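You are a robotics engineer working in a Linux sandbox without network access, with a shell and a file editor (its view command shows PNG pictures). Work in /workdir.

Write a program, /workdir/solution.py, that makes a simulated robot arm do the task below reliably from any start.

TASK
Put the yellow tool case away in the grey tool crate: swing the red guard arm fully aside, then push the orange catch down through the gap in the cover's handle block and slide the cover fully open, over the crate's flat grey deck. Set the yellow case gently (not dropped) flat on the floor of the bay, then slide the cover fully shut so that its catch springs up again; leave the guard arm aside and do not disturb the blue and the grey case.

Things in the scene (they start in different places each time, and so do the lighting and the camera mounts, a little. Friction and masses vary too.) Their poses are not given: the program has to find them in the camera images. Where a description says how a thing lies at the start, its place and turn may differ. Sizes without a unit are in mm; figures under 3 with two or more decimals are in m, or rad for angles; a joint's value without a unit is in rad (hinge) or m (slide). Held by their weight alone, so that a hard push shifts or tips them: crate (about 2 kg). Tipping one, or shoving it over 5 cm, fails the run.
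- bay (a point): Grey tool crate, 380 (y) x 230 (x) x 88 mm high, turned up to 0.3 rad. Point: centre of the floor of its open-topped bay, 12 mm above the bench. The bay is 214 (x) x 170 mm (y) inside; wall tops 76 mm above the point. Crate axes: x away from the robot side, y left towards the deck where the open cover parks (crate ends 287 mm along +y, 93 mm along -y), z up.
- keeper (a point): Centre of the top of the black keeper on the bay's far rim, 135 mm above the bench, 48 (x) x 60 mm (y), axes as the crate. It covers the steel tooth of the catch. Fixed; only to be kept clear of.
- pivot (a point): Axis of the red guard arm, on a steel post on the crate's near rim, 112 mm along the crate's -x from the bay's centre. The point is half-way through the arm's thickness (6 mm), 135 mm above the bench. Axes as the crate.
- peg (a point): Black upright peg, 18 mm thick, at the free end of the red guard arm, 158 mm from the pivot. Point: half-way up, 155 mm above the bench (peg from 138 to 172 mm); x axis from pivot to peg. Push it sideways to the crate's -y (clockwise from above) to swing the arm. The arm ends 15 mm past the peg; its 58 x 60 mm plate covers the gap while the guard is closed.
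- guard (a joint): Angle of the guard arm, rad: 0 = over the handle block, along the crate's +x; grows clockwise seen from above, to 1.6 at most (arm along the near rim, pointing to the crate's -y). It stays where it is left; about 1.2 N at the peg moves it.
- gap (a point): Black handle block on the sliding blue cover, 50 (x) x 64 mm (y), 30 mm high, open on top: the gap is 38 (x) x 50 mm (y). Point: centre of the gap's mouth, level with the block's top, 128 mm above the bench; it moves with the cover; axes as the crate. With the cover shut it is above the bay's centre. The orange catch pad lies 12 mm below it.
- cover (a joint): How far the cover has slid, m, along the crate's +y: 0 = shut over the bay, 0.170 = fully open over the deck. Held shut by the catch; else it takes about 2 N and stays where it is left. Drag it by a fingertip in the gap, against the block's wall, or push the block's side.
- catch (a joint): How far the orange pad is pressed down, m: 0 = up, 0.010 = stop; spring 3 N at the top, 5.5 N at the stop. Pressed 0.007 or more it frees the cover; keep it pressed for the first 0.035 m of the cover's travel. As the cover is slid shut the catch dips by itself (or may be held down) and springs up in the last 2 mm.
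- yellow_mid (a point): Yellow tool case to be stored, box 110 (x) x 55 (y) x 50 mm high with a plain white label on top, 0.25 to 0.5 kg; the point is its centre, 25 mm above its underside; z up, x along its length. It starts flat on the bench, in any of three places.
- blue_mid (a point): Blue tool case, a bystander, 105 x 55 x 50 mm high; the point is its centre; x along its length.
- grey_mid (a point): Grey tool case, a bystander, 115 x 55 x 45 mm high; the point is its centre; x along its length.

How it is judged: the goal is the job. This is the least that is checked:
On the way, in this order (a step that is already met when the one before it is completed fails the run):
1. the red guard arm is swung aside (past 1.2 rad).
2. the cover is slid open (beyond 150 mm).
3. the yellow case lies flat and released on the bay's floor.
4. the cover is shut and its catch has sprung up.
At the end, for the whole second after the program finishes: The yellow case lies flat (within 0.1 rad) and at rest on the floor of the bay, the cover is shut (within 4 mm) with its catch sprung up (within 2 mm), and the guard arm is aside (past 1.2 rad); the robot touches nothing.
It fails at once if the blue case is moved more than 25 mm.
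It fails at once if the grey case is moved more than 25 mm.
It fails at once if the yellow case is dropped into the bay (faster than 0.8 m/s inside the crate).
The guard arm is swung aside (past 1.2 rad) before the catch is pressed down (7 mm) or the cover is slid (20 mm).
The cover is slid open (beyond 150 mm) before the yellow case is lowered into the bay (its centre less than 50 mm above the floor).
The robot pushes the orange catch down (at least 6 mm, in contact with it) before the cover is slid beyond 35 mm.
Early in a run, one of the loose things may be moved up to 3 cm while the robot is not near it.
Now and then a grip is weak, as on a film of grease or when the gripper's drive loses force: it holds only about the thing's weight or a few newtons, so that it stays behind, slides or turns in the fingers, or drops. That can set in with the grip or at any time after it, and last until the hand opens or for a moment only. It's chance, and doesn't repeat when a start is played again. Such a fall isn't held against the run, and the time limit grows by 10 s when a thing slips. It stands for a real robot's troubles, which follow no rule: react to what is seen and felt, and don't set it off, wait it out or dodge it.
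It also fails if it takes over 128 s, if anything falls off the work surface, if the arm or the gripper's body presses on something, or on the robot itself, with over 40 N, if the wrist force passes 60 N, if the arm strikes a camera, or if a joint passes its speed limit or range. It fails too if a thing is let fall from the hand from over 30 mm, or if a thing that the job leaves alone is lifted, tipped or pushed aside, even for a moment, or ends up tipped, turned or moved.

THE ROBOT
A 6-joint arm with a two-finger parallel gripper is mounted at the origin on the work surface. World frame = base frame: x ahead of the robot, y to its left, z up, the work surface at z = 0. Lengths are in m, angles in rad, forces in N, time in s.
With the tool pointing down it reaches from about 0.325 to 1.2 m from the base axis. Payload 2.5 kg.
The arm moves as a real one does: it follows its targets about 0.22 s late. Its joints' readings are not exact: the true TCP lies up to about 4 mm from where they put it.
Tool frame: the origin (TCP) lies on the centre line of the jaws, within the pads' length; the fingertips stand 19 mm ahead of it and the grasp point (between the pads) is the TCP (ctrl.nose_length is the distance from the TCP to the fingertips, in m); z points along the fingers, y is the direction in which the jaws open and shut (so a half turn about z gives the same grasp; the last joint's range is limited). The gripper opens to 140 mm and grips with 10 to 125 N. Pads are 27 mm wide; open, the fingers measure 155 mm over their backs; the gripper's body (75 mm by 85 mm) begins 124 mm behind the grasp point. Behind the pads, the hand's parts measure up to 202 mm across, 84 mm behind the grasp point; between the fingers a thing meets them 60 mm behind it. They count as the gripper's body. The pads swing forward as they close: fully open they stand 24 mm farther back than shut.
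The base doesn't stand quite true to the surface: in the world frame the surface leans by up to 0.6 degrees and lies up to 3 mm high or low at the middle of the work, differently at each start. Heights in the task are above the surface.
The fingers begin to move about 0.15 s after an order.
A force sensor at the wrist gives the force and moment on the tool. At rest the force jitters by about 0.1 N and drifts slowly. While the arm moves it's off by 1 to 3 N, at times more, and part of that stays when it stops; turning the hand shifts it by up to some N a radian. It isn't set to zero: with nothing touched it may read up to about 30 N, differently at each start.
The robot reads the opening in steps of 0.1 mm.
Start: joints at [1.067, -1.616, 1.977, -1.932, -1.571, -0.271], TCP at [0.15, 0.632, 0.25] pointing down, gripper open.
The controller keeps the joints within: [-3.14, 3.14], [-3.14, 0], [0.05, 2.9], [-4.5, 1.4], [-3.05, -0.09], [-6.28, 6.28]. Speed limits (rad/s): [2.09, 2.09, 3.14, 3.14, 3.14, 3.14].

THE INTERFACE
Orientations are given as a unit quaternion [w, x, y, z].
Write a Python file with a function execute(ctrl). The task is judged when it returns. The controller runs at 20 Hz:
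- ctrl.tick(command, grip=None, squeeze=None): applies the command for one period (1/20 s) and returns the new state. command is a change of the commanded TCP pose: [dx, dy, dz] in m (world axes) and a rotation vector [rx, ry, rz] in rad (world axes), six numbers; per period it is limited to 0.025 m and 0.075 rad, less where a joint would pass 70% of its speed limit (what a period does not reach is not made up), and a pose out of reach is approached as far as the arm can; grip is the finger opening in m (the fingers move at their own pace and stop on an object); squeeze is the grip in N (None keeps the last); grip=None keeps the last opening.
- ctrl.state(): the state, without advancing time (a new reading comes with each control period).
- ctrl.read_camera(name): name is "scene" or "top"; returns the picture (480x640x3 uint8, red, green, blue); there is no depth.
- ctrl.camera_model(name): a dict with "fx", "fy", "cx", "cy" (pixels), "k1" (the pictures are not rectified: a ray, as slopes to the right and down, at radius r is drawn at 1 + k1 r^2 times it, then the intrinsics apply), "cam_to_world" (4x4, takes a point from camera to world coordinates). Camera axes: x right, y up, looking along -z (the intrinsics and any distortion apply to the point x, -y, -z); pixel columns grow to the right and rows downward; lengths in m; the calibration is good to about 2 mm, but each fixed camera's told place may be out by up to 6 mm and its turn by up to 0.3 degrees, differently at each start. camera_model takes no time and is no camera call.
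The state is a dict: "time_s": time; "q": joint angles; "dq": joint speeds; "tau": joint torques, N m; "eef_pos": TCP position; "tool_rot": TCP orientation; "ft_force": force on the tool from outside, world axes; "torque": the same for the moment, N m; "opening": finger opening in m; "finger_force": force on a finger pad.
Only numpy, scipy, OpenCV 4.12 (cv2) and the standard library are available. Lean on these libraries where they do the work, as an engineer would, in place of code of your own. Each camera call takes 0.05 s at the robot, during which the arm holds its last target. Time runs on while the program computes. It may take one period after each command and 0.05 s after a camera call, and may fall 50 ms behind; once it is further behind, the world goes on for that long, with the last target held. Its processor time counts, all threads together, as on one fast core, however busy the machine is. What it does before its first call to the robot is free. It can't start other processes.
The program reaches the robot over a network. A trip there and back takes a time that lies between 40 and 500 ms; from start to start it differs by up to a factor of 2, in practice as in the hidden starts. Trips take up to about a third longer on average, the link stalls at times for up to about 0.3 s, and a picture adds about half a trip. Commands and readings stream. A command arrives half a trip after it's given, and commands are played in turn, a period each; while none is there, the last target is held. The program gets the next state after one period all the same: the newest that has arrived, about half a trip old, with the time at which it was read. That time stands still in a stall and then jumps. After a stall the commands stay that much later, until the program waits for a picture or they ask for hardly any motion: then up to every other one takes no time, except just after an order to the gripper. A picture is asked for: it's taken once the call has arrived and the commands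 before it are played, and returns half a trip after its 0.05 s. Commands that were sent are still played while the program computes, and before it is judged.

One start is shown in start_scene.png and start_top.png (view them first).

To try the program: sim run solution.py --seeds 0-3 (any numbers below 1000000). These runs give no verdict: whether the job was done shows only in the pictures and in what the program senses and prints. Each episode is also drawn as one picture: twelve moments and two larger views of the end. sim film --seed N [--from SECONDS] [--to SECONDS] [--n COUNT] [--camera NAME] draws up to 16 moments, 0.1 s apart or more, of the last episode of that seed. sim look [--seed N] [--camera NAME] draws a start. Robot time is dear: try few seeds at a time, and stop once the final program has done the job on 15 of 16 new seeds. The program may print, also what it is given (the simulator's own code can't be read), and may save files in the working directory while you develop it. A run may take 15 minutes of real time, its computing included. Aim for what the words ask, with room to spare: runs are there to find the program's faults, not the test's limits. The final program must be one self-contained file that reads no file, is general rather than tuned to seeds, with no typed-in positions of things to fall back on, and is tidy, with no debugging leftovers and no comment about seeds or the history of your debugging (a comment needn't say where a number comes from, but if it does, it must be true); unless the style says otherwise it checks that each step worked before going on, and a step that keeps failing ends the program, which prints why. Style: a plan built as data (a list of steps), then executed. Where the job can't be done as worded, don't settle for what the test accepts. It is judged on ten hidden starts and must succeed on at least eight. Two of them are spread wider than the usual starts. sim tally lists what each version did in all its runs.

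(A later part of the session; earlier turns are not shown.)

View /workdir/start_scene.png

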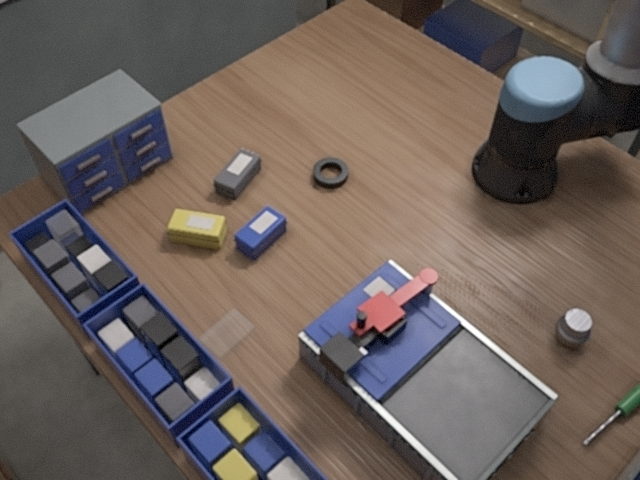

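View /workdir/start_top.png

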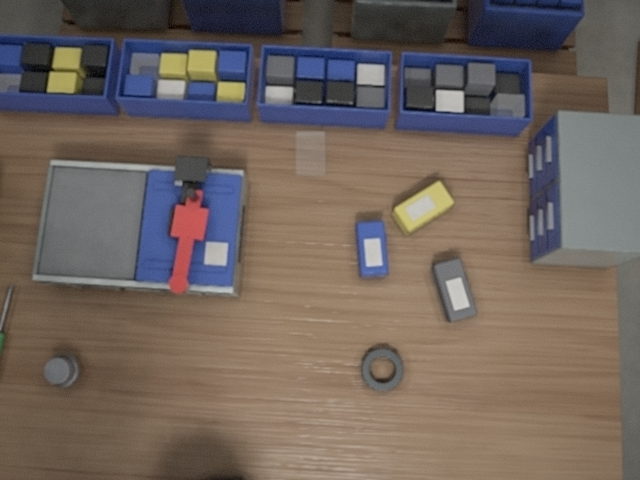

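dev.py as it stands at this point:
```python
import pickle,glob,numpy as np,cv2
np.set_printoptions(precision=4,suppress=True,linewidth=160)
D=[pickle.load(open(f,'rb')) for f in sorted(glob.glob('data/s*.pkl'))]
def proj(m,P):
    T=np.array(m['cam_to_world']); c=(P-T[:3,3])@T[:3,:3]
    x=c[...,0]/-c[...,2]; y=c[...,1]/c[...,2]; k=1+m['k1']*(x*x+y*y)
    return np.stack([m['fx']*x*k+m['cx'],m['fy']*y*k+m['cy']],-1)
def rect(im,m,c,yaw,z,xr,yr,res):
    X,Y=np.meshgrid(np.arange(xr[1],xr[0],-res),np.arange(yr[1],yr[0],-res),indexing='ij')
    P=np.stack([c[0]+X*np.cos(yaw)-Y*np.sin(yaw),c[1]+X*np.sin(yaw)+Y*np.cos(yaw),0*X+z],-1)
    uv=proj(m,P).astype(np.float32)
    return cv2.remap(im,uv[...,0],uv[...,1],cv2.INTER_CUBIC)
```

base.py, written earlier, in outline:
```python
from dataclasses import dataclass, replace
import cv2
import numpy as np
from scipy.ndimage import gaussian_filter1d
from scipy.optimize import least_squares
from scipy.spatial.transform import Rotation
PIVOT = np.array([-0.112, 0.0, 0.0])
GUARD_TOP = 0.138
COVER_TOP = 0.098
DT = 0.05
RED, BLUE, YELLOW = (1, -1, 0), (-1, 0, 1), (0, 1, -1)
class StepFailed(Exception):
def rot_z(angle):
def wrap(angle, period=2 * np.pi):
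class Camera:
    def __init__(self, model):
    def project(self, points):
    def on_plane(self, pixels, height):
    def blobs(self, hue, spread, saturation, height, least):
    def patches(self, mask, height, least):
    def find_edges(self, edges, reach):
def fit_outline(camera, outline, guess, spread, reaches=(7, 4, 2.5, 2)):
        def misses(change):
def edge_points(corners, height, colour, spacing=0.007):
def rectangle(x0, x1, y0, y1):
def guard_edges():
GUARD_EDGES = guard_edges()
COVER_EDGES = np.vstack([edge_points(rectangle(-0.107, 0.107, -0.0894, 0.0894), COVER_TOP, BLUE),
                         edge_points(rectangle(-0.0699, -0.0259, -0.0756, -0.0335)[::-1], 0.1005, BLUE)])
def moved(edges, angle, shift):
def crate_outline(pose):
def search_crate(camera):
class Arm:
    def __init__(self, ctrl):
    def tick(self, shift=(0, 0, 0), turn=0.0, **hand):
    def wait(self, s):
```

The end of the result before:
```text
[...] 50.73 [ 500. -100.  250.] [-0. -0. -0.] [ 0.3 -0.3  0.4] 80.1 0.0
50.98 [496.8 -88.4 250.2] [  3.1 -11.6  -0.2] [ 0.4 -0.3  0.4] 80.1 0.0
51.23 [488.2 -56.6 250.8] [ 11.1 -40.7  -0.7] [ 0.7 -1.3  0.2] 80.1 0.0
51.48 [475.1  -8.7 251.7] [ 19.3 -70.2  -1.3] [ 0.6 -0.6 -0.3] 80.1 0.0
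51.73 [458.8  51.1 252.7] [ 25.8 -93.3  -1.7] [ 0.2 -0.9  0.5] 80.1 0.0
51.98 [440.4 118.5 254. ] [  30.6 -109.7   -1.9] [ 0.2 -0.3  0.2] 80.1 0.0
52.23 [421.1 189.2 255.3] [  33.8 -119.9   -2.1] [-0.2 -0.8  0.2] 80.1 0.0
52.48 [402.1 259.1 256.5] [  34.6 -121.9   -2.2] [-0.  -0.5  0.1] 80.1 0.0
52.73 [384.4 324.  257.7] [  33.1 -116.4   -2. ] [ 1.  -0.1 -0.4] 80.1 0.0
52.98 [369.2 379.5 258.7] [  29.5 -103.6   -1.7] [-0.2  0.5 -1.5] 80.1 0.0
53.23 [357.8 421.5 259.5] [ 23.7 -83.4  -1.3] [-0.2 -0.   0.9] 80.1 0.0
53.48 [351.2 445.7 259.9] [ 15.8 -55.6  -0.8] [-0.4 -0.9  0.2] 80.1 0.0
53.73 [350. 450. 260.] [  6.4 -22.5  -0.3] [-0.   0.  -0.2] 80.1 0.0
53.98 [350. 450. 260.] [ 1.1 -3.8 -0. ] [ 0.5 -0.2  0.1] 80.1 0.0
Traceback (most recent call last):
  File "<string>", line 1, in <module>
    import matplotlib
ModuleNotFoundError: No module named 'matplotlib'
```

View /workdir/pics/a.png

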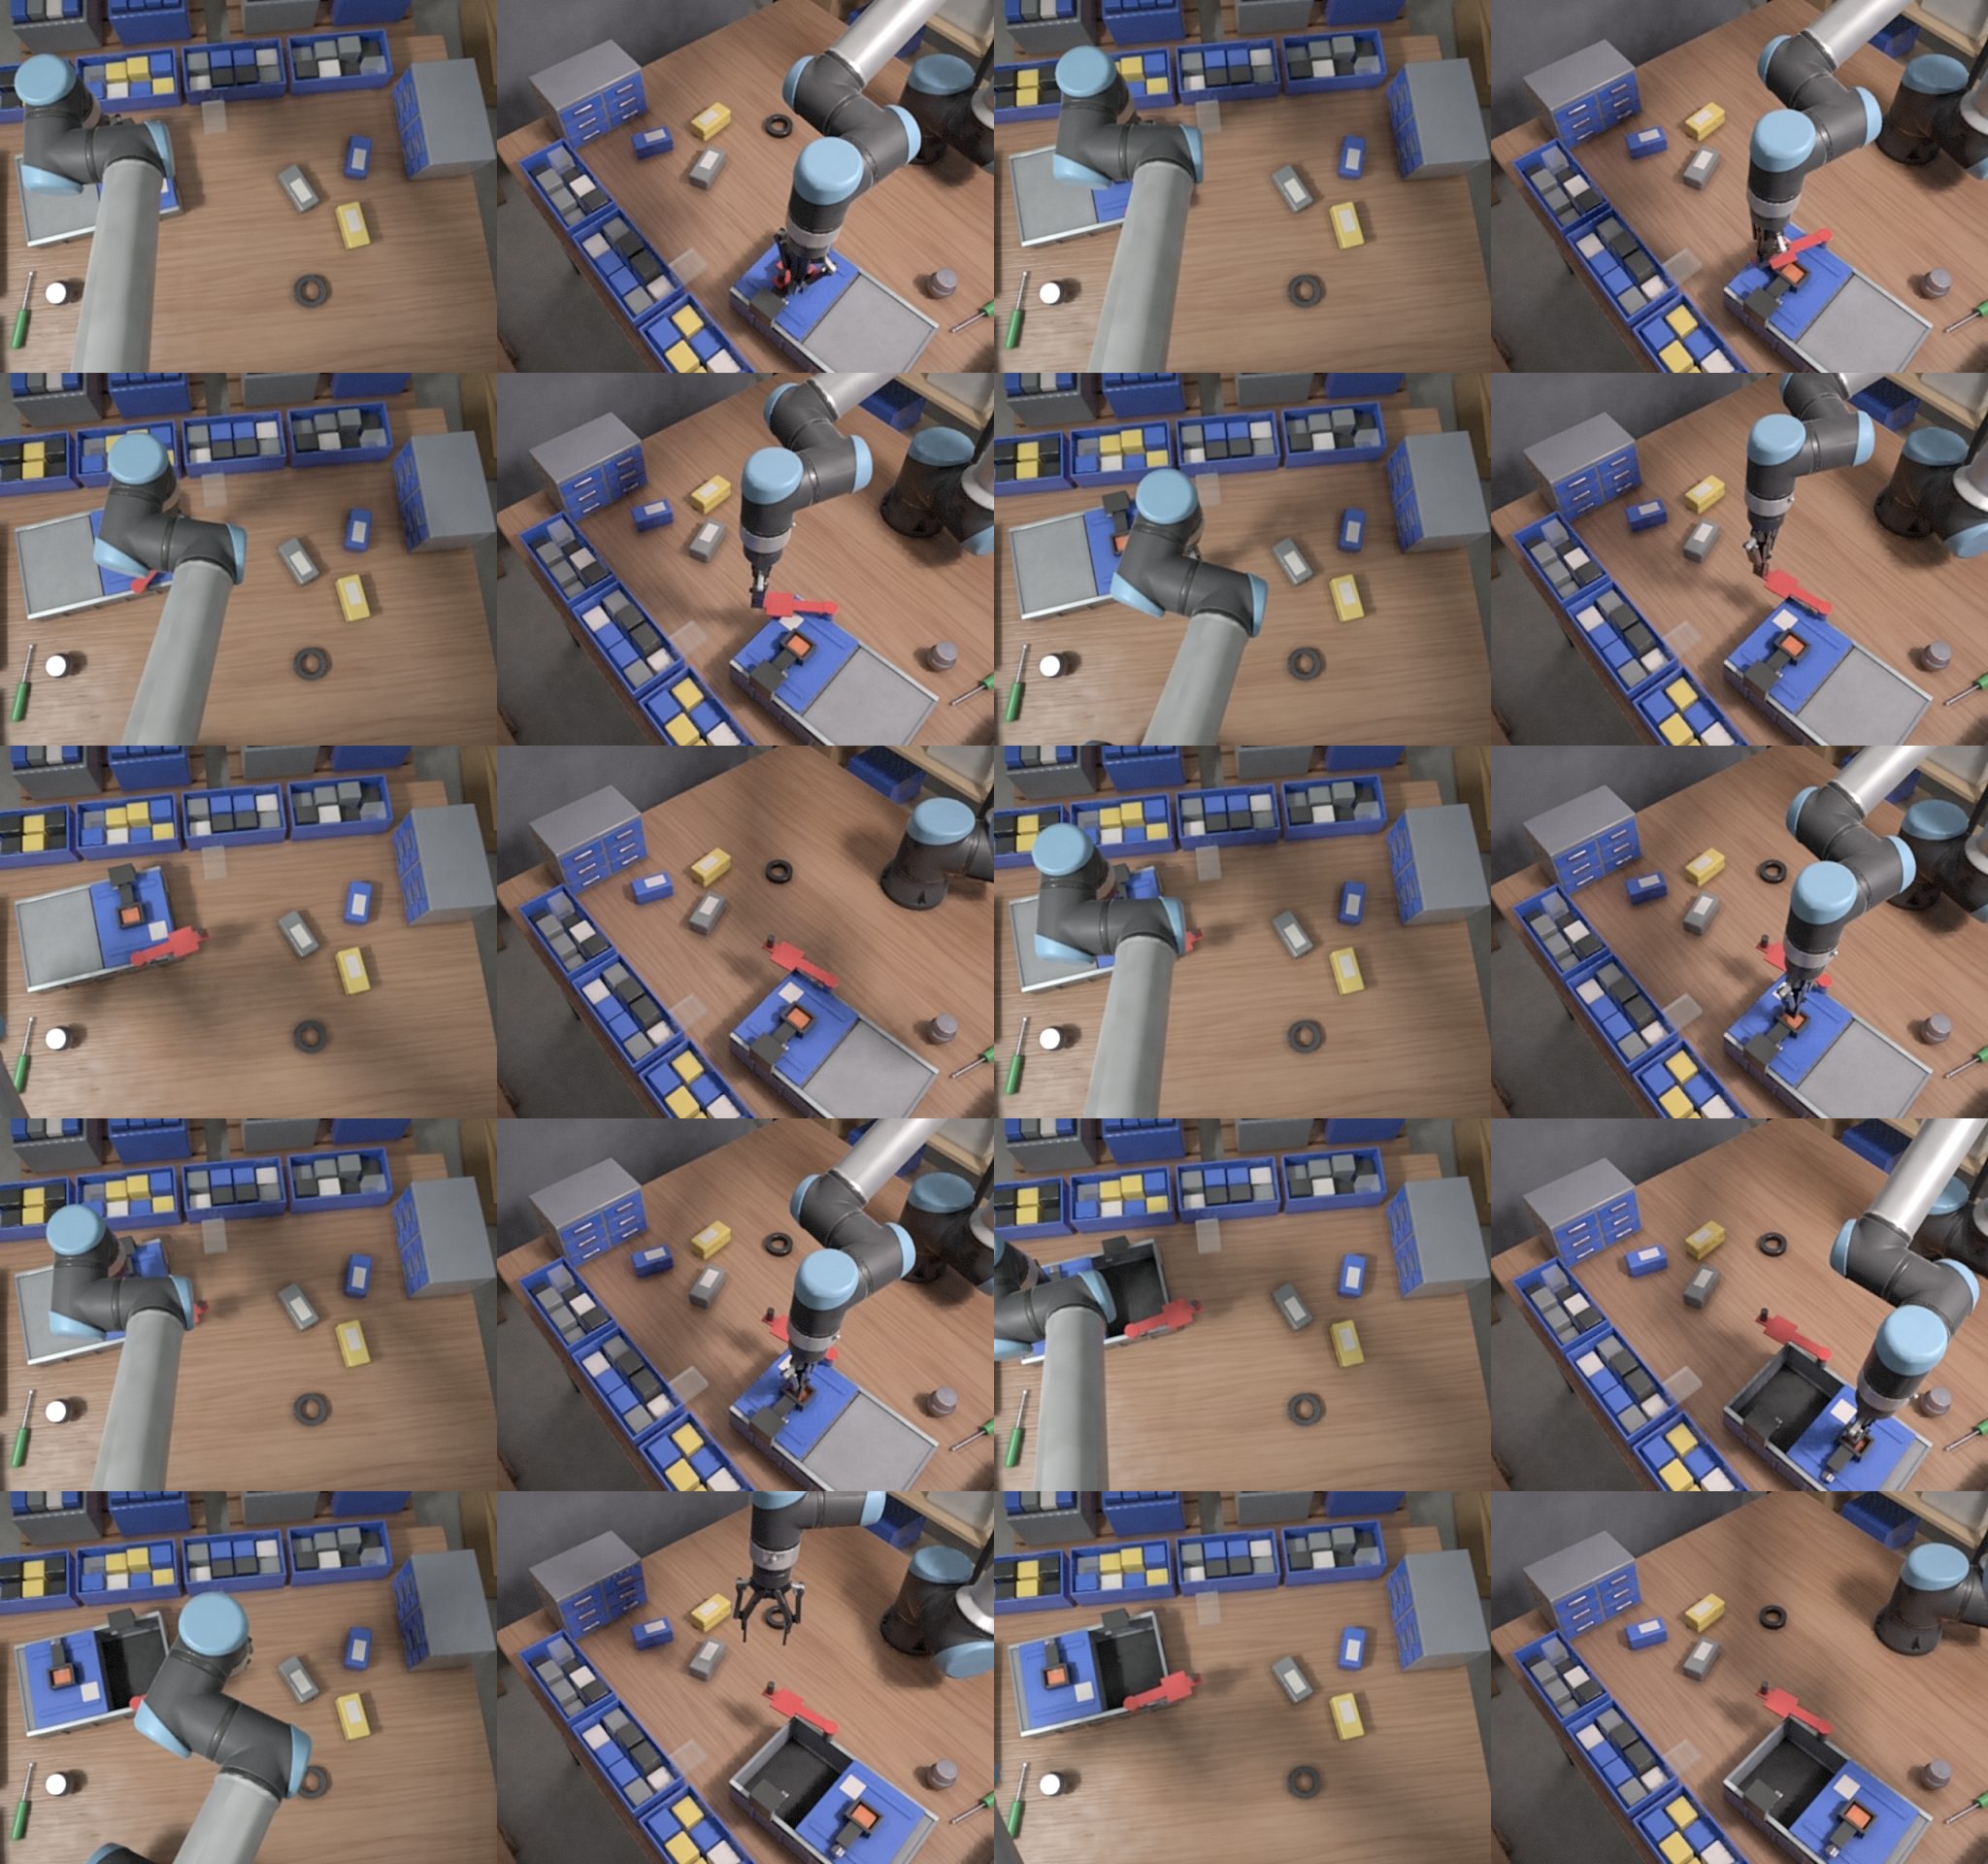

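```bash
cd /workdir; cat > v2.py <<'E'
from dev import *
from base import *
log,pics,P,M=pickle.load(open('data/e1.pkl','rb'))
cams=[Camera(m) for m in M]; P0=[]
for c,im in zip(cams,pics[0][2]): c.image=im; P0.append(search_crate(c)[0])
print(P0)
for k,g,cv in ((2,.41,0),(3,.91,0),(4,1.45,0),(5,1.45,0),(6,1.45,0),(7,1.45,0),(8,1.45,.16),(9,1.45,.17),(10,1.45,.17)):
  for j,c in enumerate(cams):
    c.image=pics[k][2][j]; p,s=fit_outline(c,crate_outline,[*P0[j][:3],g,cv],[0,0,0,.2,.02]); n=len(GUARD_EDGES)
    q,_=fit_outline(c,crate_outline,p,[.005,.005,.02,.2,.02],(3,2))
    print(pics[k][0],j,p[3:],s[:n].mean().round(2),s[n:].mean().round(2),q-P0[j])
print(log[::40,12:15]-log[0,12:15])
z=lambda im,x,y,w:cv2.resize(im[y:y+w,x:x+w],(640,640),interpolation=cv2.INTER_CUBIC)
R=lambda k,j,cv:rect(pics[k][2][j],M[j],P0[j][:2],P0[j][2],.116,(-.064,.064),(cv-.064,cv+.064),.0002)[:640,:640]
a=np.vstack([np.hstack([z(pics[9][2][1],270,40,170),z(pics[7][2][1],320,250,170),z(pics[10][2][1],280,250,220)]),np.hstack([R(5,0,0),R(5,1,0),R(10,1,.17)])])
cv2.imwrite('pics/a.png',a[...,::-1])
E
python3 v2.py
```

View /workdir/pics/a.png

```text
[array([0.6021, 0.1304, 0.1403, 0.0807, 0.    ]), array([0.6021, 0.1289, 0.1488, 0.0795, 0.    ])]
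g0.410 0 [0.4243 0.0004] 0.0 0.16 [-0.0002  0.0033  0.0016  0.3673 -0.0027]
g0.410 1 [0.4259 0.0001] 0.81 0.51 [ 0.0002  0.0003 -0.0005  0.3504 -0.0002]
g0.910 0 [0.9393 0.0005] 0.31 0.32 [ 0.0004 -0.0004 -0.0012  0.8596  0.0009]
g0.910 1 [ 0.9061 -0.0001] 0.93 0.66 [ 0.0004  0.      0.0007  0.8305 -0.    ]
g1.450 0 [1.45   0.0005] 0.0 0.32 [0.0006 0.0001 0.0002 1.3693 0.0004]
g1.450 1 [ 1.4375 -0.    ] 0.95 0.74 [ 0.0002  0.0004 -0.      1.3614 -0.0004]
aside 0 [1.4422 0.0002] 0.99 0.75 [ 0.0003 -0.0001 -0.002   1.3632  0.0002]
aside 1 [1.4397 0.    ] 1.0 0.77 [ 0.0002  0.0005 -0.0005  1.3642 -0.0004]
hover 0 [ 1.442  -0.0002] 0.08 0.2 [-0.0001  0.0003 -0.0052  1.3543 -0.0002]
hover 1 [1.448 0.   ] 0.41 0.66 [ 0.0002  0.0011  0.0006  1.3728 -0.001 ]
pressed 0 [ 1.4337 -0.0002] 0.07 0.2 [ 0.0007 -0.0003  0.0002  1.358   0.0001]
pressed 1 [ 1.4388 -0.0001] 0.4 0.62 [ 0.0009  0.001   0.0027  1.3717 -0.0009]
open 0 [1.4201 0.1602] 0.63 0.07 [0.0028 0.0001 0.0002 1.3713 0.1604]
open 1 [1.4152 0.1604] 0.51 0.59 [ 0.0022 -0.0002  0.0042  1.3591  0.161 ]
hand 0 [1.2348 0.1688] 0.05 0.54 [ 0.0031  0.0027 -0.0012  1.3447  0.1665]
hand 1 [1.4084 0.1689] 0.57 0.6 [0.0021 0.0024 0.0009 1.359  0.1668]
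end 0 [1.4168 0.1688] 0.48 0.54 [ 0.0028  0.0024 -0.0025  1.366   0.1668]
end 1 [1.4142 0.1689] 0.6 0.56 [0.0022 0.0023 0.0006 1.364  0.1669]
[[ 0.      0.      0.    ]
 [ 0.0143  0.0972 -0.1928]
 [-0.0831  0.1276 -0.6921]
 [ 0.4308  0.4957 -0.5851]
 [ 0.5538  0.1396 -0.3693]
 [ 0.368  -0.2207 -0.186 ]
 [ 0.0321  0.038  -0.0939]
 [ 0.0301  0.0295 -0.0557]
 [ 0.0719  0.098  -0.0418]
 [ 0.0169  0.0506 -0.0573]
 [ 0.0306  0.0187 -0.0285]
 [ 0.0178  0.0396 -0.0388]
 [ 0.0291  0.0286 -0.0462]
 [ 0.1617  0.6692 -0.0282]
 [ 0.5119  4.9176  0.0065]
 [ 0.4763  1.5702 -0.004 ]
 [-1.0351  3.2766  0.0031]
 [-1.2926  5.0235  0.0128]
 [-1.2449  5.2646 -0.0007]
 [-1.2926  5.6153 -0.0026]
 [ 0.6244  0.5986 -0.0597]
 [ 0.0163 -0.0093  0.0039]
 [-0.1216 -0.0673  0.0027]
 [ 0.0133 -0.0122 -0.007 ]]
```

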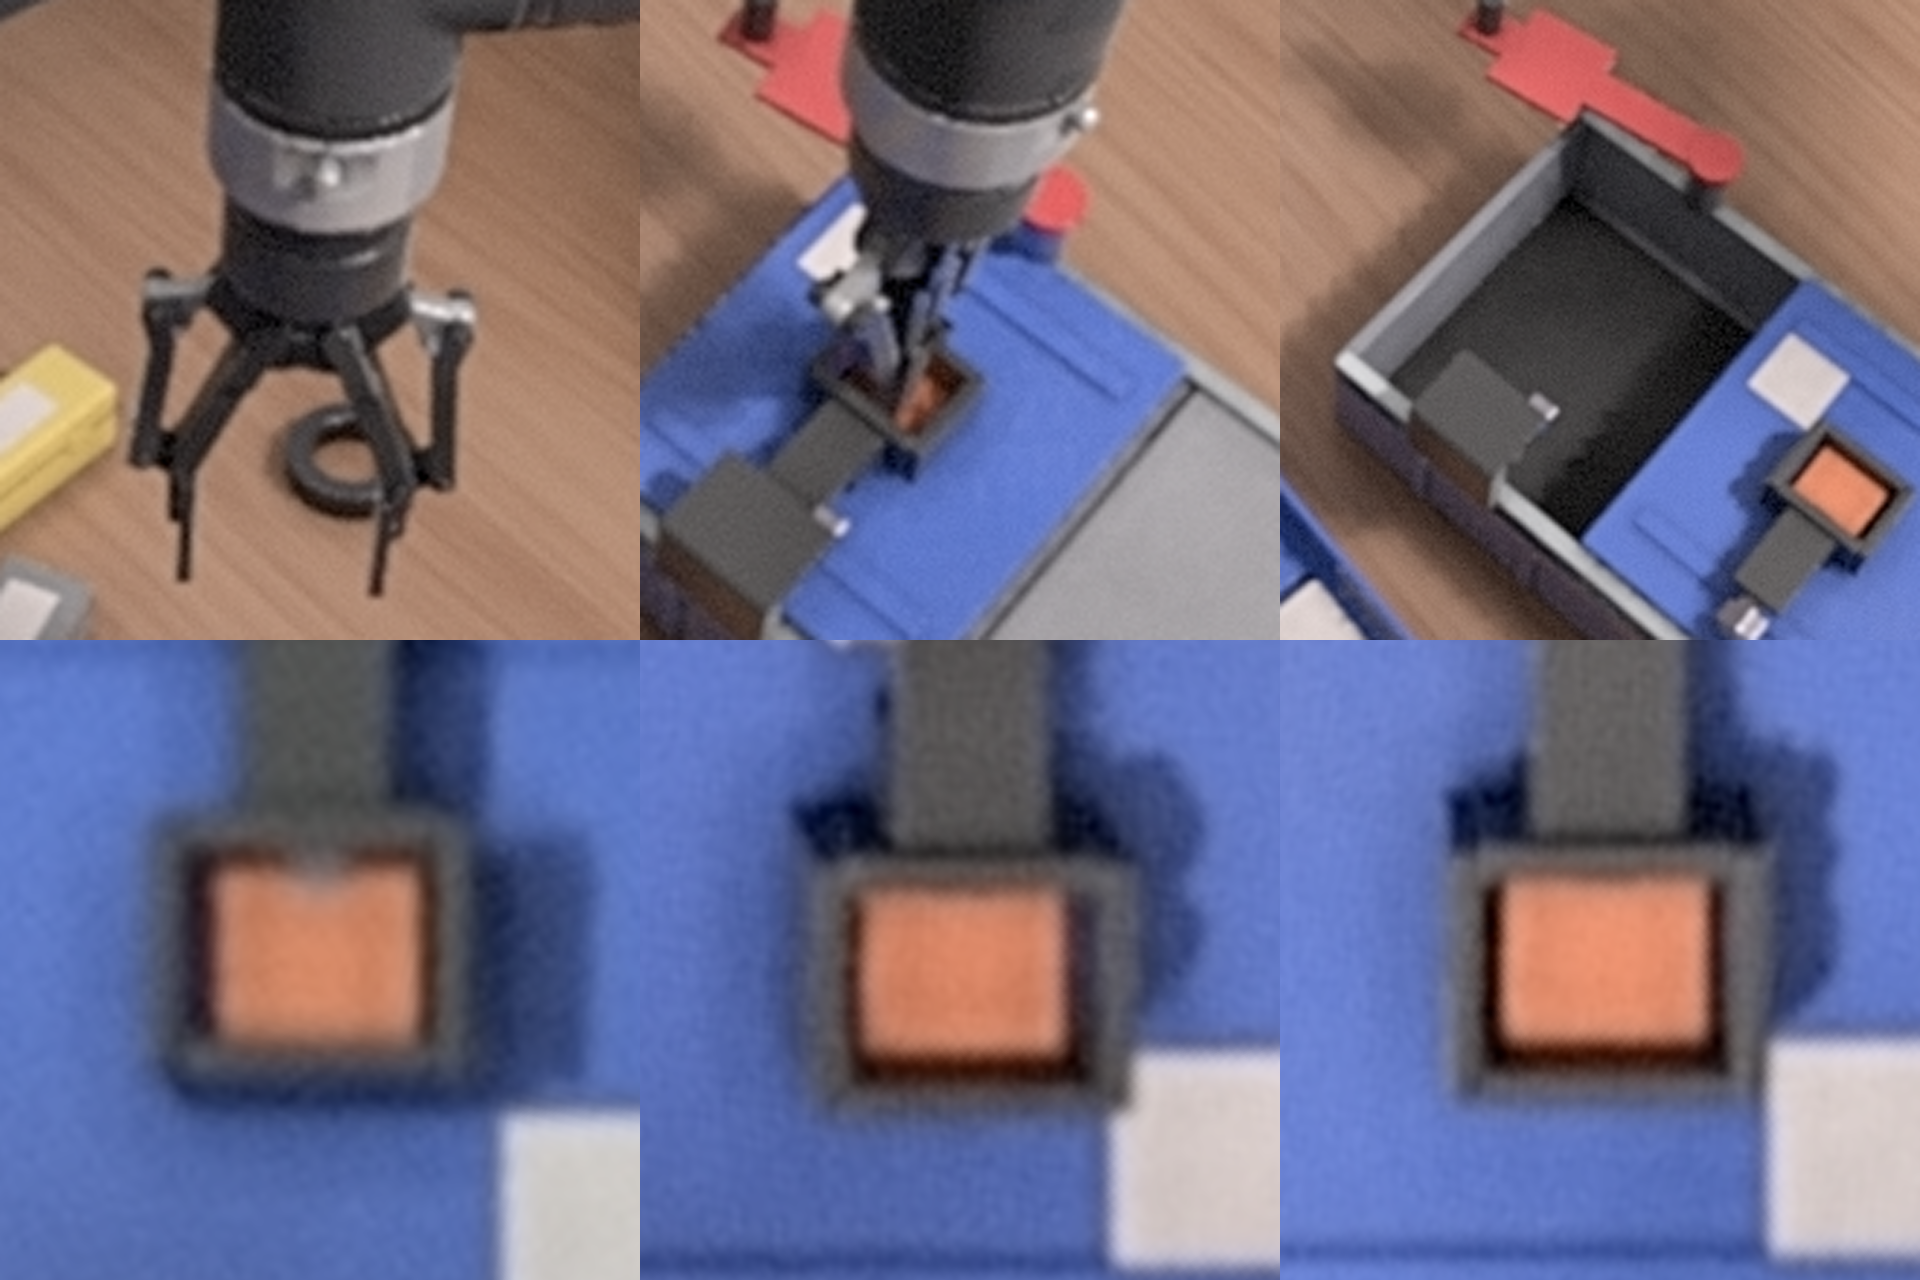

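```bash
cd /workdir; cat > t2.py <<'E'
from dev import D
from base import *
for i,d in enumerate(D):
    c=Camera(d['top_m']); c.image=d['top'][0]
    w=cv2.GaussianBlur(c.image,(3,3),0).min(2)
    th=cv2.morphologyEx(w,cv2.MORPH_TOPHAT,cv2.getStructuringElement(cv2.MORPH_ELLIPSE,(23,23)))
    mask=(th>18)&(th>0.5*cv2.dilate(th,np.ones((7,7))))
    mask=cv2.morphologyEx(mask.astype(np.uint8),cv2.MORPH_OPEN,np.ones((3,3)))
    hsv=cv2.cvtColor(cv2.GaussianBlur(c.image,(3,3),0),cv2.COLOR_RGB2HSV)
    for p in c.patches(mask,.05,200):
        ev,V=np.linalg.eigh(np.cov(p[:,:2].T)); s=np.sqrt(12*ev)
        if .04<s[1]<.07 and .02<s[0]<.042:
            q=c.project(p.mean(0)+np.r_[V[:,1],0]*np.array([[.036],[-.036],[.1]])).round().astype(int).clip(0,479+160*np.array([1,0]))
            print(i,p.mean(0)[:2],(s*1e3).round(1),round(float(np.arctan(V[1,1]/V[0,1])),2),(hsv[q[:,1],q[:,0]]*[2,1,1]).tolist())
E
python3 t2.py
```

```text
0 [ 0.5259 -0.0087] [41.8 44.8] -0.09 [[224, 136, 176], [224, 138, 163], [28, 93, 121]]
0 [0.8522 0.1751] [39.4 56. ] -1.52 [[226, 105, 112], [224, 99, 136], [226, 193, 95]]
0 [ 0.5131 -0.4432] [30.9 57.9] -1.39 [[192, 9, 135], [196, 8, 129], [28, 94, 146]]
0 [ 0.848  -0.0476] [38.8 52.9] -1.53 [[224, 108, 123], [220, 11, 67], [54, 113, 198]]
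0 [0.5353 0.0539] [28.8 60.6] -0.4 [[2, 140, 200], [2, 143, 209], [30, 94, 125]]
0 [ 0.86   -0.1721] [39.4 52.2] -1.54 [[232, 71, 54], [216, 28, 91], [120, 3, 191]]
0 [ 0.4416 -0.5256] [29.4 54.2] 1.4 [[52, 106, 203], [52, 102, 198], [30, 96, 141]]
0 [ 0.5697 -0.2816] [31.4 53.3] 0.28 [[224, 125, 179], [224, 133, 180], [28, 86, 155]]
0 [0.2892 0.3834] [37.3 40.4] -0.34 [[28, 82, 115], [28, 79, 116], [28, 77, 139]]
0 [ 0.9083 -0.0468] [40.8 46.5] 1.29 [[226, 138, 107], [224, 140, 138], [224, 142, 174]]
0 [0.911  0.2389] [37.2 57.2] -1.24 [[224, 151, 93], [56, 30, 134], [226, 32, 32]]
0 [0.8527 0.4046] [40.  49.1] 1.33 [[52, 65, 55], [54, 122, 75], [224, 134, 122]]
0 [ 0.5427 -0.5899] [21.  63.6] -1.04 [[28, 73, 109], [60, 4, 132], [28, 95, 121]]
1 [ 0.8431 -0.5074] [41.3 63.4] 1.4 [[200, 15, 101], [224, 140, 133], [80, 4, 194]]
1 [0.4815 0.1383] [41.5 44. ] 0.13 [[222, 142, 171], [222, 137, 156], [28, 97, 147]]
1 [ 0.5459 -0.2226] [30.6 57.3] 0.12 [[196, 9, 116], [196, 9, 117], [30, 88, 148]]
1 [0.9019 0.0647] [40.4 53.5] 1.06 [[62, 63, 142], [226, 163, 125], [352, 28, 74]]
1 [ 0.8348 -0.0395] [38.6 51.7] 1.56 [[224, 131, 117], [226, 13, 79], [56, 106, 204]]
1 [ 0.8417 -0.2237] [39.1 51.6] 1.51 [[214, 23, 77], [224, 114, 147], [226, 13, 78]]
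1 [ 0.8981 -0.1607] [39.5 53.5] -1.45 [[224, 128, 165], [224, 16, 176], [216, 24, 137]]
1 [ 0.5142 -0.3196] [29.4 52.7] -0.28 [[56, 104, 176], [56, 102, 188], [30, 89, 140]]
1 [ 0.5866 -0.4317] [30.5 53.1] -0.15 [[224, 130, 165], [224, 135, 168], [30, 90, 127]]
1 [0.2525 0.3775] [32.5 42.6] -0.11 [[30, 77, 165], [28, 84, 115], [32, 84, 163]]
1 [0.8433 0.0587] [30.4 55.8] -1.57 [[220, 118, 141], [234, 87, 120], [90, 5, 203]]
1 [0.8958 0.2448] [36.  56.3] -1.27 [[226, 166, 100], [98, 16, 131], [226, 26, 39]]
1 [1.0956 0.3473] [41.3 45.9] 0.74 [[220, 17, 45], [120, 3, 74], [0, 5, 48]]
1 [1.0996 0.4007] [39.2 46.6] 0.74 [[200, 14, 55], [222, 54, 89], [0, 5, 51]]
1 [0.8375 0.5142] [31.7 41.2] -0.23 [[226, 140, 146], [224, 143, 144], [28, 97, 95]]
1 [ 0.5303 -0.5771] [21.9 42.2] -1.24 [[28, 75, 92], [26, 16, 112], [30, 94, 128]]
2 [ 0.8494 -0.0472] [40.6 54.8] -1.44 [[226, 101, 116], [226, 14, 73], [46, 79, 193]]
2 [0.3465 0.3448] [37.9 41. ] 0.01 [[26, 66, 151], [28, 77, 158], [28, 76, 155]]
2 [0.9095 0.2377] [41.8 53.2] -1.48 [[228, 136, 88], [48, 80, 191], [220, 11, 72]]
2 [ 0.4478 -0.3577] [31.1 53.3] -0.22 [[226, 132, 162], [226, 140, 168], [26, 89, 141]]
2 [ 0.5761 -0.4382] [30.6 57.5] 0.24 [[200, 6, 122], [200, 6, 122], [28, 91, 140]]
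2 [ 0.6214 -0.2018] [29.6 54.1] 0.99 [[48, 111, 204], [48, 108, 200], [26, 65, 153]]
2 [0.4832 0.0387] [35.4 44.6] -0.83 [[226, 130, 120], [226, 120, 174], [26, 93, 118]]
2 [ 0.8551 -0.2373] [41.3 43.4] 1.56 [[230, 81, 72], [226, 109, 138], [228, 73, 70]]
2 [1.1179 0.1161] [29.  40.9] 1.42 [[226, 142, 151], [226, 139, 134], [342, 53, 34]]
3 [0.3138 0.4459] [35.6 65. ] 0.01 [[30, 86, 127], [28, 86, 140], [124, 88, 134]]
3 [ 0.4575 -0.3816] [30.9 57.4] 0.46 [[220, 6, 128], [220, 6, 129], [28, 90, 139]]
3 [0.4678 0.1021] [41.1 44.8] -0.21 [[224, 126, 152], [224, 106, 171], [28, 86, 89]]
3 [0.353  0.3679] [37.3 43.5] -0.36 [[28, 79, 142], [26, 84, 70], [28, 86, 137]]
3 [0.8492 0.4587] [41.1 51.1] 1.51 [[218, 18, 115], [44, 67, 214], [226, 132, 89]]
3 [ 0.5834 -0.4381] [31.2 53.7] -0.35 [[224, 122, 155], [224, 128, 155], [26, 92, 100]]
3 [0.8492 0.3971] [41.9 49.7] -1.25 [[48, 59, 82], [42, 157, 70], [232, 71, 115]]
3 [ 0.6149 -0.2225] [30.3 54. ] 0.75 [[46, 109, 199], [46, 112, 202], [28, 89, 138]]
3 [0.8996 0.2299] [37.  48.9] -1.26 [[226, 138, 74], [46, 73, 209], [210, 36, 14]]
3 [ 0.899  -0.3429] [30.9 40. ] -0.02 [[120, 4, 67], [224, 147, 59], [240, 88, 64]]
3 [0.4144 0.1757] [25.2 43.4] 0.53 [[28, 87, 82], [228, 103, 158], [28, 82, 146]]
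3 [0.6004 0.0751] [28.3 41.5] 0.99 [[226, 105, 107], [28, 59, 86], [60, 5, 98]]
4 [0.8385 0.1697] [41.4 55. ] -1.5 [[224, 126, 101], [224, 101, 106], [224, 190, 79]]
4 [ 0.52   -0.2608] [31.6 58.4] 0.18 [[220, 6, 129], [220, 6, 128], [28, 81, 154]]
4 [0.8391 0.5108] [41.1 54.8] -1.56 [[224, 179, 80], [180, 5, 50], [26, 81, 107]]
4 [ 0.8422 -0.2363] [39.1 52.5] 1.46 [[224, 40, 70], [226, 118, 121], [226, 46, 67]]
4 [ 0.8365 -0.051 ] [38.6 51.9] 1.51 [[224, 119, 109], [220, 12, 63], [48, 116, 187]]
4 [ 0.846  -0.1738] [40.8 49.3] -1.46 [[224, 45, 63], [224, 28, 101], [210, 8, 133]]
4 [ 0.5563 -0.3867] [29.9 54.2] 0.5 [[46, 111, 200], [48, 108, 199], [28, 82, 152]]
4 [0.9022 0.5189] [42.  50.3] 1.31 [[224, 190, 83], [220, 40, 57], [50, 18, 83]]
4 [0.5162 0.1643] [28.5 58.1] -0.05 [[0, 144, 168], [0, 141, 170], [30, 84, 125]]
4 [ 0.672  -0.4098] [31.  53.6] -0.34 [[224, 116, 171], [224, 131, 166], [50, 22, 199]]
4 [ 0.8956 -0.049 ] [39.5 51. ] 0.85 [[224, 83, 101], [226, 50, 91], [20, 70, 66]]
4 [ 0.9001 -0.1726] [37.6 52. ] 1.51 [[222, 142, 145], [218, 16, 172], [230, 24, 119]]
4 [ 0.9014 -0.4624] [39.6 47.3] 1.57 [[226, 50, 66], [228, 23, 56], [224, 121, 57]]
4 [ 0.8475 -0.5117] [32.1 51.1] -1.43 [[180, 9, 60], [216, 39, 119], [60, 3, 189]]
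4 [ 0.8946 -0.3317] [33.3 46.2] 1.45 [[242, 66, 109], [226, 34, 91], [210, 5, 193]]
4 [0.8468 0.0471] [25.6 55.8] 1.53 [[224, 114, 123], [240, 63, 110], [60, 5, 191]]
4 [ 1.1005 -0.3318] [37.1 40.9] -1.36 [[240, 5, 56], [224, 144, 108], [222, 157, 57]]
4 [ 0.5276 -0.5922] [23.1 45.2] -1.32 [[22, 52, 103], [30, 22, 137], [30, 80, 156]]
4 [0.8497 0.4526] [26.3 40.8] -1.39 [[210, 21, 120], [48, 113, 176], [224, 165, 88]]
4 [0.8485 0.1084] [20.3 50.4] 1.57 [[240, 1, 173], [48, 88, 173], [224, 116, 127]]
5 [ 0.8393 -0.0506] [39.5 53.6] -1.49 [[226, 109, 124], [200, 10, 74], [48, 112, 192]]
5 [ 0.5227 -0.2782] [30.1 57.3] 0.46 [[180, 4, 124], [180, 8, 126], [26, 91, 148]]
5 [ 0.9015 -0.1728] [40.2 52.1] 1.45 [[224, 133, 152], [250, 10, 160], [216, 28, 118]]
5 [1.1114 0.3409] [41.4 56.4] 0.2 [[210, 9, 54], [34, 11, 158], [260, 10, 77]]
5 [ 0.4142 -0.3839] [29.2 53. ] 0.14 [[48, 111, 195], [48, 110, 195], [26, 84, 143]]
5 [ 0.8438 -0.2371] [42.  46.9] 1.54 [[224, 44, 64], [226, 107, 138], [222, 28, 63]]
5 [ 0.5881 -0.4359] [31.2 53.5] -0.3 [[224, 140, 170], [224, 146, 170], [26, 86, 145]]
5 [0.5742 0.075 ] [35.6 44.7] -0.09 [[224, 139, 174], [224, 132, 172], [26, 77, 143]]
5 [ 0.8515 -0.1757] [36.1 49.1] 1.24 [[226, 106, 48], [220, 43, 72], [224, 154, 91]]
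5 [0.9026 0.235 ] [36.4 55.8] -1.23 [[224, 154, 91], [48, 23, 111], [226, 31, 33]]
5 [0.8492 0.0485] [32.7 54.3] -1.54 [[224, 127, 148], [230, 107, 117], [24, 7, 193]]
5 [0.3313 0.3478] [25.2 40.3] 1.21 [[24, 59, 159], [0, 22, 80], [26, 61, 167]]
5 [1.0981 0.1688] [39.5 63.6] -0.87 [[6, 65, 39], [224, 142, 140], [240, 10, 78]]
6 [ 0.8509 -0.5205] [41.4 64.6] 1.3 [[218, 48, 59], [226, 128, 102], [220, 33, 70]]
6 [ 0.8383 -0.0478] [40.3 53.5] -1.41 [[228, 100, 112], [226, 16, 64], [50, 33, 130]]
6 [ 0.4217 -0.3264] [31.2 53.5] -0.8 [[228, 104, 167], [228, 105, 179], [28, 85, 126]]
6 [ 0.5561 -0.2844] [30.5 57.4] -0.33 [[200, 5, 141], [180, 4, 139], [28, 80, 159]]
6 [0.9045 0.4626] [41.1 50.3] -1.41 [[224, 128, 118], [50, 107, 93], [224, 141, 146]]
6 [ 0.9046 -0.1705] [37.3 52.2] -1.53 [[226, 132, 156], [218, 13, 162], [218, 26, 139]]
6 [ 0.5781 -0.3907] [30.2 53.6] 0.08 [[50, 99, 207], [50, 102, 205], [28, 84, 155]]
6 [ 0.8982 -0.329 ] [36.2 50.9] 1.55 [[246, 61, 108], [224, 47, 82], [66, 12, 195]]
6 [0.9075 0.337 ] [41.4 42.2] 1.36 [[50, 92, 152], [228, 143, 105], [224, 141, 56]]
6 [0.8479 0.0495] [29.4 56. ] -1.52 [[226, 101, 119], [238, 72, 114], [60, 14, 183]]
6 [ 0.8552 -0.11  ] [31.9 50.1] 1.52 [[210, 8, 128], [230, 37, 76], [228, 101, 129]]
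6 [0.8376 0.504 ] [34.2 42.4] 0.21 [[232, 120, 106], [226, 163, 117], [26, 89, 97]]
6 [0.9008 0.5146] [31.3 42.3] 0.13 [[226, 158, 105], [224, 164, 106], [232, 124, 101]]
6 [ 0.8439 -0.1697] [29.3 49.3] 1.38 [[232, 24, 75], [226, 35, 87], [214, 20, 88]]
6 [ 0.5338 -0.5955] [21.3 49.4] -1.38 [[22, 57, 107], [26, 23, 133], [28, 87, 150]]
7 [ 0.8564 -0.1719] [42.  52.9] 1.48 [[240, 18, 85], [222, 28, 117], [222, 36, 70]]
7 [ 0.4414 -0.41  ] [31.4 53.6] -0.71 [[224, 132, 170], [224, 138, 175], [24, 88, 150]]
7 [ 0.8974 -0.2335] [40.3 56.1] -1.49 [[226, 102, 160], [228, 129, 117], [226, 89, 184]]
7 [ 0.8484 -0.2343] [41.2 52.5] 1.43 [[220, 27, 85], [226, 126, 142], [240, 17, 90]]
7 [ 0.5341 -0.4796] [31.  57.3] 0.28 [[192, 11, 120], [192, 10, 122], [24, 92, 142]]
7 [0.5137 0.0373] [38.7 45.3] -0.55 [[226, 138, 163], [226, 123, 188], [24, 88, 96]]
7 [0.8526 0.2391] [39.3 52.5] 1.1 [[226, 139, 136], [228, 135, 81], [180, 3, 100]]
7 [1.013  0.1827] [35.2 64. ] 0.29 [[22, 147, 64], [24, 88, 104], [48, 75, 210]]
7 [ 0.606 -0.354] [28.9 53.1] -0.53 [[50, 103, 199], [50, 104, 201], [24, 84, 161]]
7 [0.9006 0.2354] [37.4 51.1] -1.19 [[226, 165, 88], [48, 64, 195], [220, 19, 41]]
7 [0.3088 0.3634] [28.  51.1] -0.4 [[24, 85, 105], [24, 90, 133], [26, 98, 130]]
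7 [ 1.1144 -0.56  ] [35.7 52.7] 0.16 [[226, 177, 52], [224, 147, 149], [234, 112, 64]]
7 [0.85   0.4622] [37.2 45.9] 1.37 [[232, 36, 122], [50, 101, 205], [226, 174, 97]]
7 [ 1.1174 -0.513 ] [39.1 44.1] -0.25 [[224, 175, 51], [224, 147, 156], [234, 115, 69]]
7 [ 1.0157 -0.0706] [25.  62.8] -0.04 [[22, 154, 53], [22, 102, 70], [196, 5, 193]]
7 [ 0.8932 -0.3318] [28. 47.] -1.5 [[238, 69, 155], [218, 26, 106], [240, 1, 210]]
7 [ 0.98   -0.1233] [22.8 57.3] 0.0 [[228, 203, 84], [16, 8, 129], [228, 134, 63]]
7 [ 1.0244 -0.4377] [25.6 64.3] -0.25 [[312, 34, 76], [236, 98, 96], [220, 34, 112]]
7 [ 1.1029 -0.3273] [28.2 42.4] -1.47 [[200, 11, 70], [224, 141, 161], [226, 150, 73]]
8 [0.8442 0.1686] [42.  55.6] 1.56 [[224, 125, 106], [224, 103, 111], [226, 184, 83]]
8 [ 0.9048 -0.176 ] [41.7 53. ] 1.53 [[226, 131, 127], [180, 3, 172], [212, 21, 131]]
8 [ 0.8416 -0.0518] [39.8 53.3] 1.52 [[226, 89, 132], [220, 10, 76], [54, 109, 185]]
8 [ 0.526  -0.4021] [30.5 57.2] -0.79 [[198, 12, 146], [190, 10, 147], [48, 87, 200]]
8 [0.5432 0.0954] [30.2 58.5] 0.06 [[2, 147, 180], [0, 144, 183], [30, 98, 127]]
8 [ 0.902  -0.0514] [40.7 48.9] 1.34 [[226, 100, 110], [224, 124, 121], [224, 133, 152]]
8 [ 0.6074 -0.2761] [31.  53.3] -0.32 [[224, 122, 170], [224, 120, 168], [30, 82, 155]]
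8 [ 0.4652 -0.297 ] [28.3 52.7] -1.0 [[54, 102, 209], [54, 102, 209], [30, 93, 150]]
8 [0.9037 0.233 ] [36.8 59.6] -1.22 [[224, 147, 116], [58, 56, 95], [226, 78, 13]]
8 [ 0.9076 -0.4667] [40.5 46.9] 1.54 [[216, 46, 56], [220, 13, 57], [220, 64, 60]]
8 [0.911  0.4549] [40.9 42.1] -1.42 [[120, 5, 52], [54, 95, 139], [222, 48, 37]]
8 [1.1132 0.3381] [40.  48.5] 0.7 [[120, 5, 47], [90, 6, 85], [60, 6, 40]]
8 [ 0.8558 -0.5163] [28.8 59.4] -1.31 [[150, 7, 75], [222, 34, 104], [150, 3, 192]]
8 [0.8492 0.0527] [33.  41.7] 1.55 [[224, 131, 150], [90, 19, 81], [70, 8, 181]]
8 [1.1255 0.3923] [32.9 42.2] 1.45 [[224, 146, 110], [76, 8, 127], [100, 12, 65]]
8 [0.9109 0.3275] [33.2 42.1] -0.57 [[54, 67, 38], [224, 206, 63], [60, 54, 117]]
8 [ 0.5326 -0.603 ] [21.9 50.7] -1.39 [[28, 43, 119], [28, 27, 140], [30, 86, 157]]
8 [ 0.8477 -0.4586] [23.1 43. ] -1.45 [[80, 8, 192], [150, 5, 102], [150, 6, 88]]
9 [ 0.8611 -0.1702] [41.6 52. ] 1.53 [[228, 27, 48], [226, 29, 80], [220, 5, 159]]
9 [ 0.4196 -0.3273] [31.3 53.4] -0.44 [[226, 122, 157], [224, 128, 160], [28, 86, 146]]
9 [ 0.5693 -0.234 ] [31.1 57.7] -0.22 [[60, 2, 130], [60, 2, 127], [28, 86, 157]]
9 [ 0.8471 -0.0473] [38.6 54.1] -1.54 [[226, 110, 109], [240, 4, 71], [44, 121, 188]]
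9 [0.5512 0.1172] [39.3 44.4] -0.07 [[224, 124, 162], [226, 130, 141], [28, 89, 138]]
9 [0.9153 0.0556] [40.2 51.5] 1.16 [[44, 79, 138], [226, 156, 100], [230, 95, 123]]
9 [ 0.9104 -0.1694] [40.1 51.1] -1.55 [[226, 119, 142], [228, 7, 177], [210, 8, 131]]
9 [ 0.853  -0.2335] [41.7 47.3] -1.37 [[228, 66, 62], [228, 102, 122], [226, 150, 51]]
9 [ 0.5909 -0.3576] [29.9 54.2] -1.31 [[44, 117, 196], [44, 112, 187], [28, 46, 94]]
9 [0.908  0.2368] [35.6 56.3] -1.25 [[226, 146, 77], [40, 53, 135], [210, 23, 22]]
9 [1.1204 0.3931] [31.2 42.4] 1.52 [[224, 140, 118], [60, 5, 154], [60, 14, 90]]
9 [0.7745 0.0693] [23.1 50.4] -1.44 [[26, 87, 138], [24, 82, 131], [26, 86, 149]]
10 [ 0.847 -0.519] [40.7 65.7] 1.36 [[226, 34, 68], [224, 135, 128], [20, 5, 155]]
10 [ 0.8457 -0.2347] [42.  52.9] -1.55 [[230, 21, 73], [224, 117, 129], [222, 25, 70]]
10 [0.8447 0.1692] [38.4 56.2] 1.26 [[228, 57, 89], [226, 110, 116], [224, 152, 99]]
10 [ 0.4915 -0.4696] [30.8 57.3] 1.08 [[240, 2, 124], [240, 4, 122], [56, 114, 168]]
10 [ 0.8405 -0.0491] [38.8 51.6] -1.44 [[226, 113, 115], [226, 15, 66], [58, 79, 142]]
10 [ 0.5532 -0.2429] [31.3 53.7] 0.05 [[226, 120, 159], [224, 130, 172], [28, 79, 142]]
10 [0.8477 0.3996] [40.7 50.3] 1.5 [[60, 44, 52], [58, 130, 57], [226, 31, 130]]
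10 [0.8484 0.0485] [32.3 55.2] 1.55 [[222, 109, 145], [228, 94, 127], [36, 13, 197]]
10 [ 0.5773 -0.3788] [28.7 52.6] 0.89 [[56, 103, 200], [58, 105, 195], [26, 84, 146]]
10 [ 0.9049 -0.461 ] [38.7 45.9] 1.54 [[234, 32, 72], [226, 27, 38], [228, 63, 65]]
10 [0.9046 0.2346] [35.6 57.1] -1.24 [[226, 163, 89], [76, 28, 139], [226, 26, 39]]
10 [0.8499 0.3355] [27.2 45.2] 1.33 [[58, 114, 130], [226, 143, 114], [60, 153, 25]]
10 [0.8494 0.5083] [31.  41.5] -0.85 [[226, 83, 138], [224, 115, 71], [310, 32, 95]]
10 [0.8983 0.1077] [26.  49.8] -1.26 [[56, 122, 144], [224, 122, 177], [226, 41, 107]]
10 [ 0.5336 -0.5882] [21.6 45.8] -1.26 [[22, 71, 97], [26, 31, 116], [340, 7, 116]]
11 [0.8339 0.1713] [40.8 54. ] 1.53 [[224, 124, 107], [224, 123, 118], [224, 183, 99]]
11 [ 0.5446 -0.4482] [31.5 58.3] 0.37 [[196, 9, 117], [196, 9, 115], [30, 95, 150]]
11 [ 0.3406 -0.2792] [29.8 53.5] 0.04 [[58, 104, 203], [58, 106, 198], [30, 83, 156]]
11 [ 0.8324 -0.0484] [39.9 52.7] 1.55 [[224, 121, 120], [120, 4, 67], [58, 110, 179]]
11 [ 0.8404 -0.2333] [40.1 52.4] -1.56 [[228, 39, 65], [224, 124, 121], [226, 29, 70]]
11 [ 0.8963 -0.1705] [40.9 52.4] 1.44 [[224, 134, 148], [196, 7, 155], [220, 36, 107]]
11 [ 0.5432 -0.2952] [31.4 53.3] -0.34 [[224, 135, 185], [224, 137, 180], [30, 96, 143]]
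11 [ 0.9019 -0.461 ] [42.  46.4] -1.54 [[224, 51, 55], [226, 19, 53], [224, 91, 53]]
11 [0.8336 0.5161] [36.  53.6] -1.26 [[224, 200, 79], [220, 18, 43], [230, 99, 116]]
11 [0.8921 0.236 ] [36.2 58.7] -1.21 [[224, 156, 118], [64, 38, 100], [220, 35, 22]]
11 [0.8413 0.0509] [29.9 54.6] -1.52 [[222, 134, 150], [228, 97, 121], [66, 13, 179]]
11 [0.4763 0.1793] [33.3 50.4] -0.19 [[0, 135, 157], [2, 143, 164], [30, 98, 133]]
11 [ 0.5276 -0.5945] [22.4 43.8] -1.3 [[28, 48, 107], [30, 19, 131], [30, 95, 145]]
```

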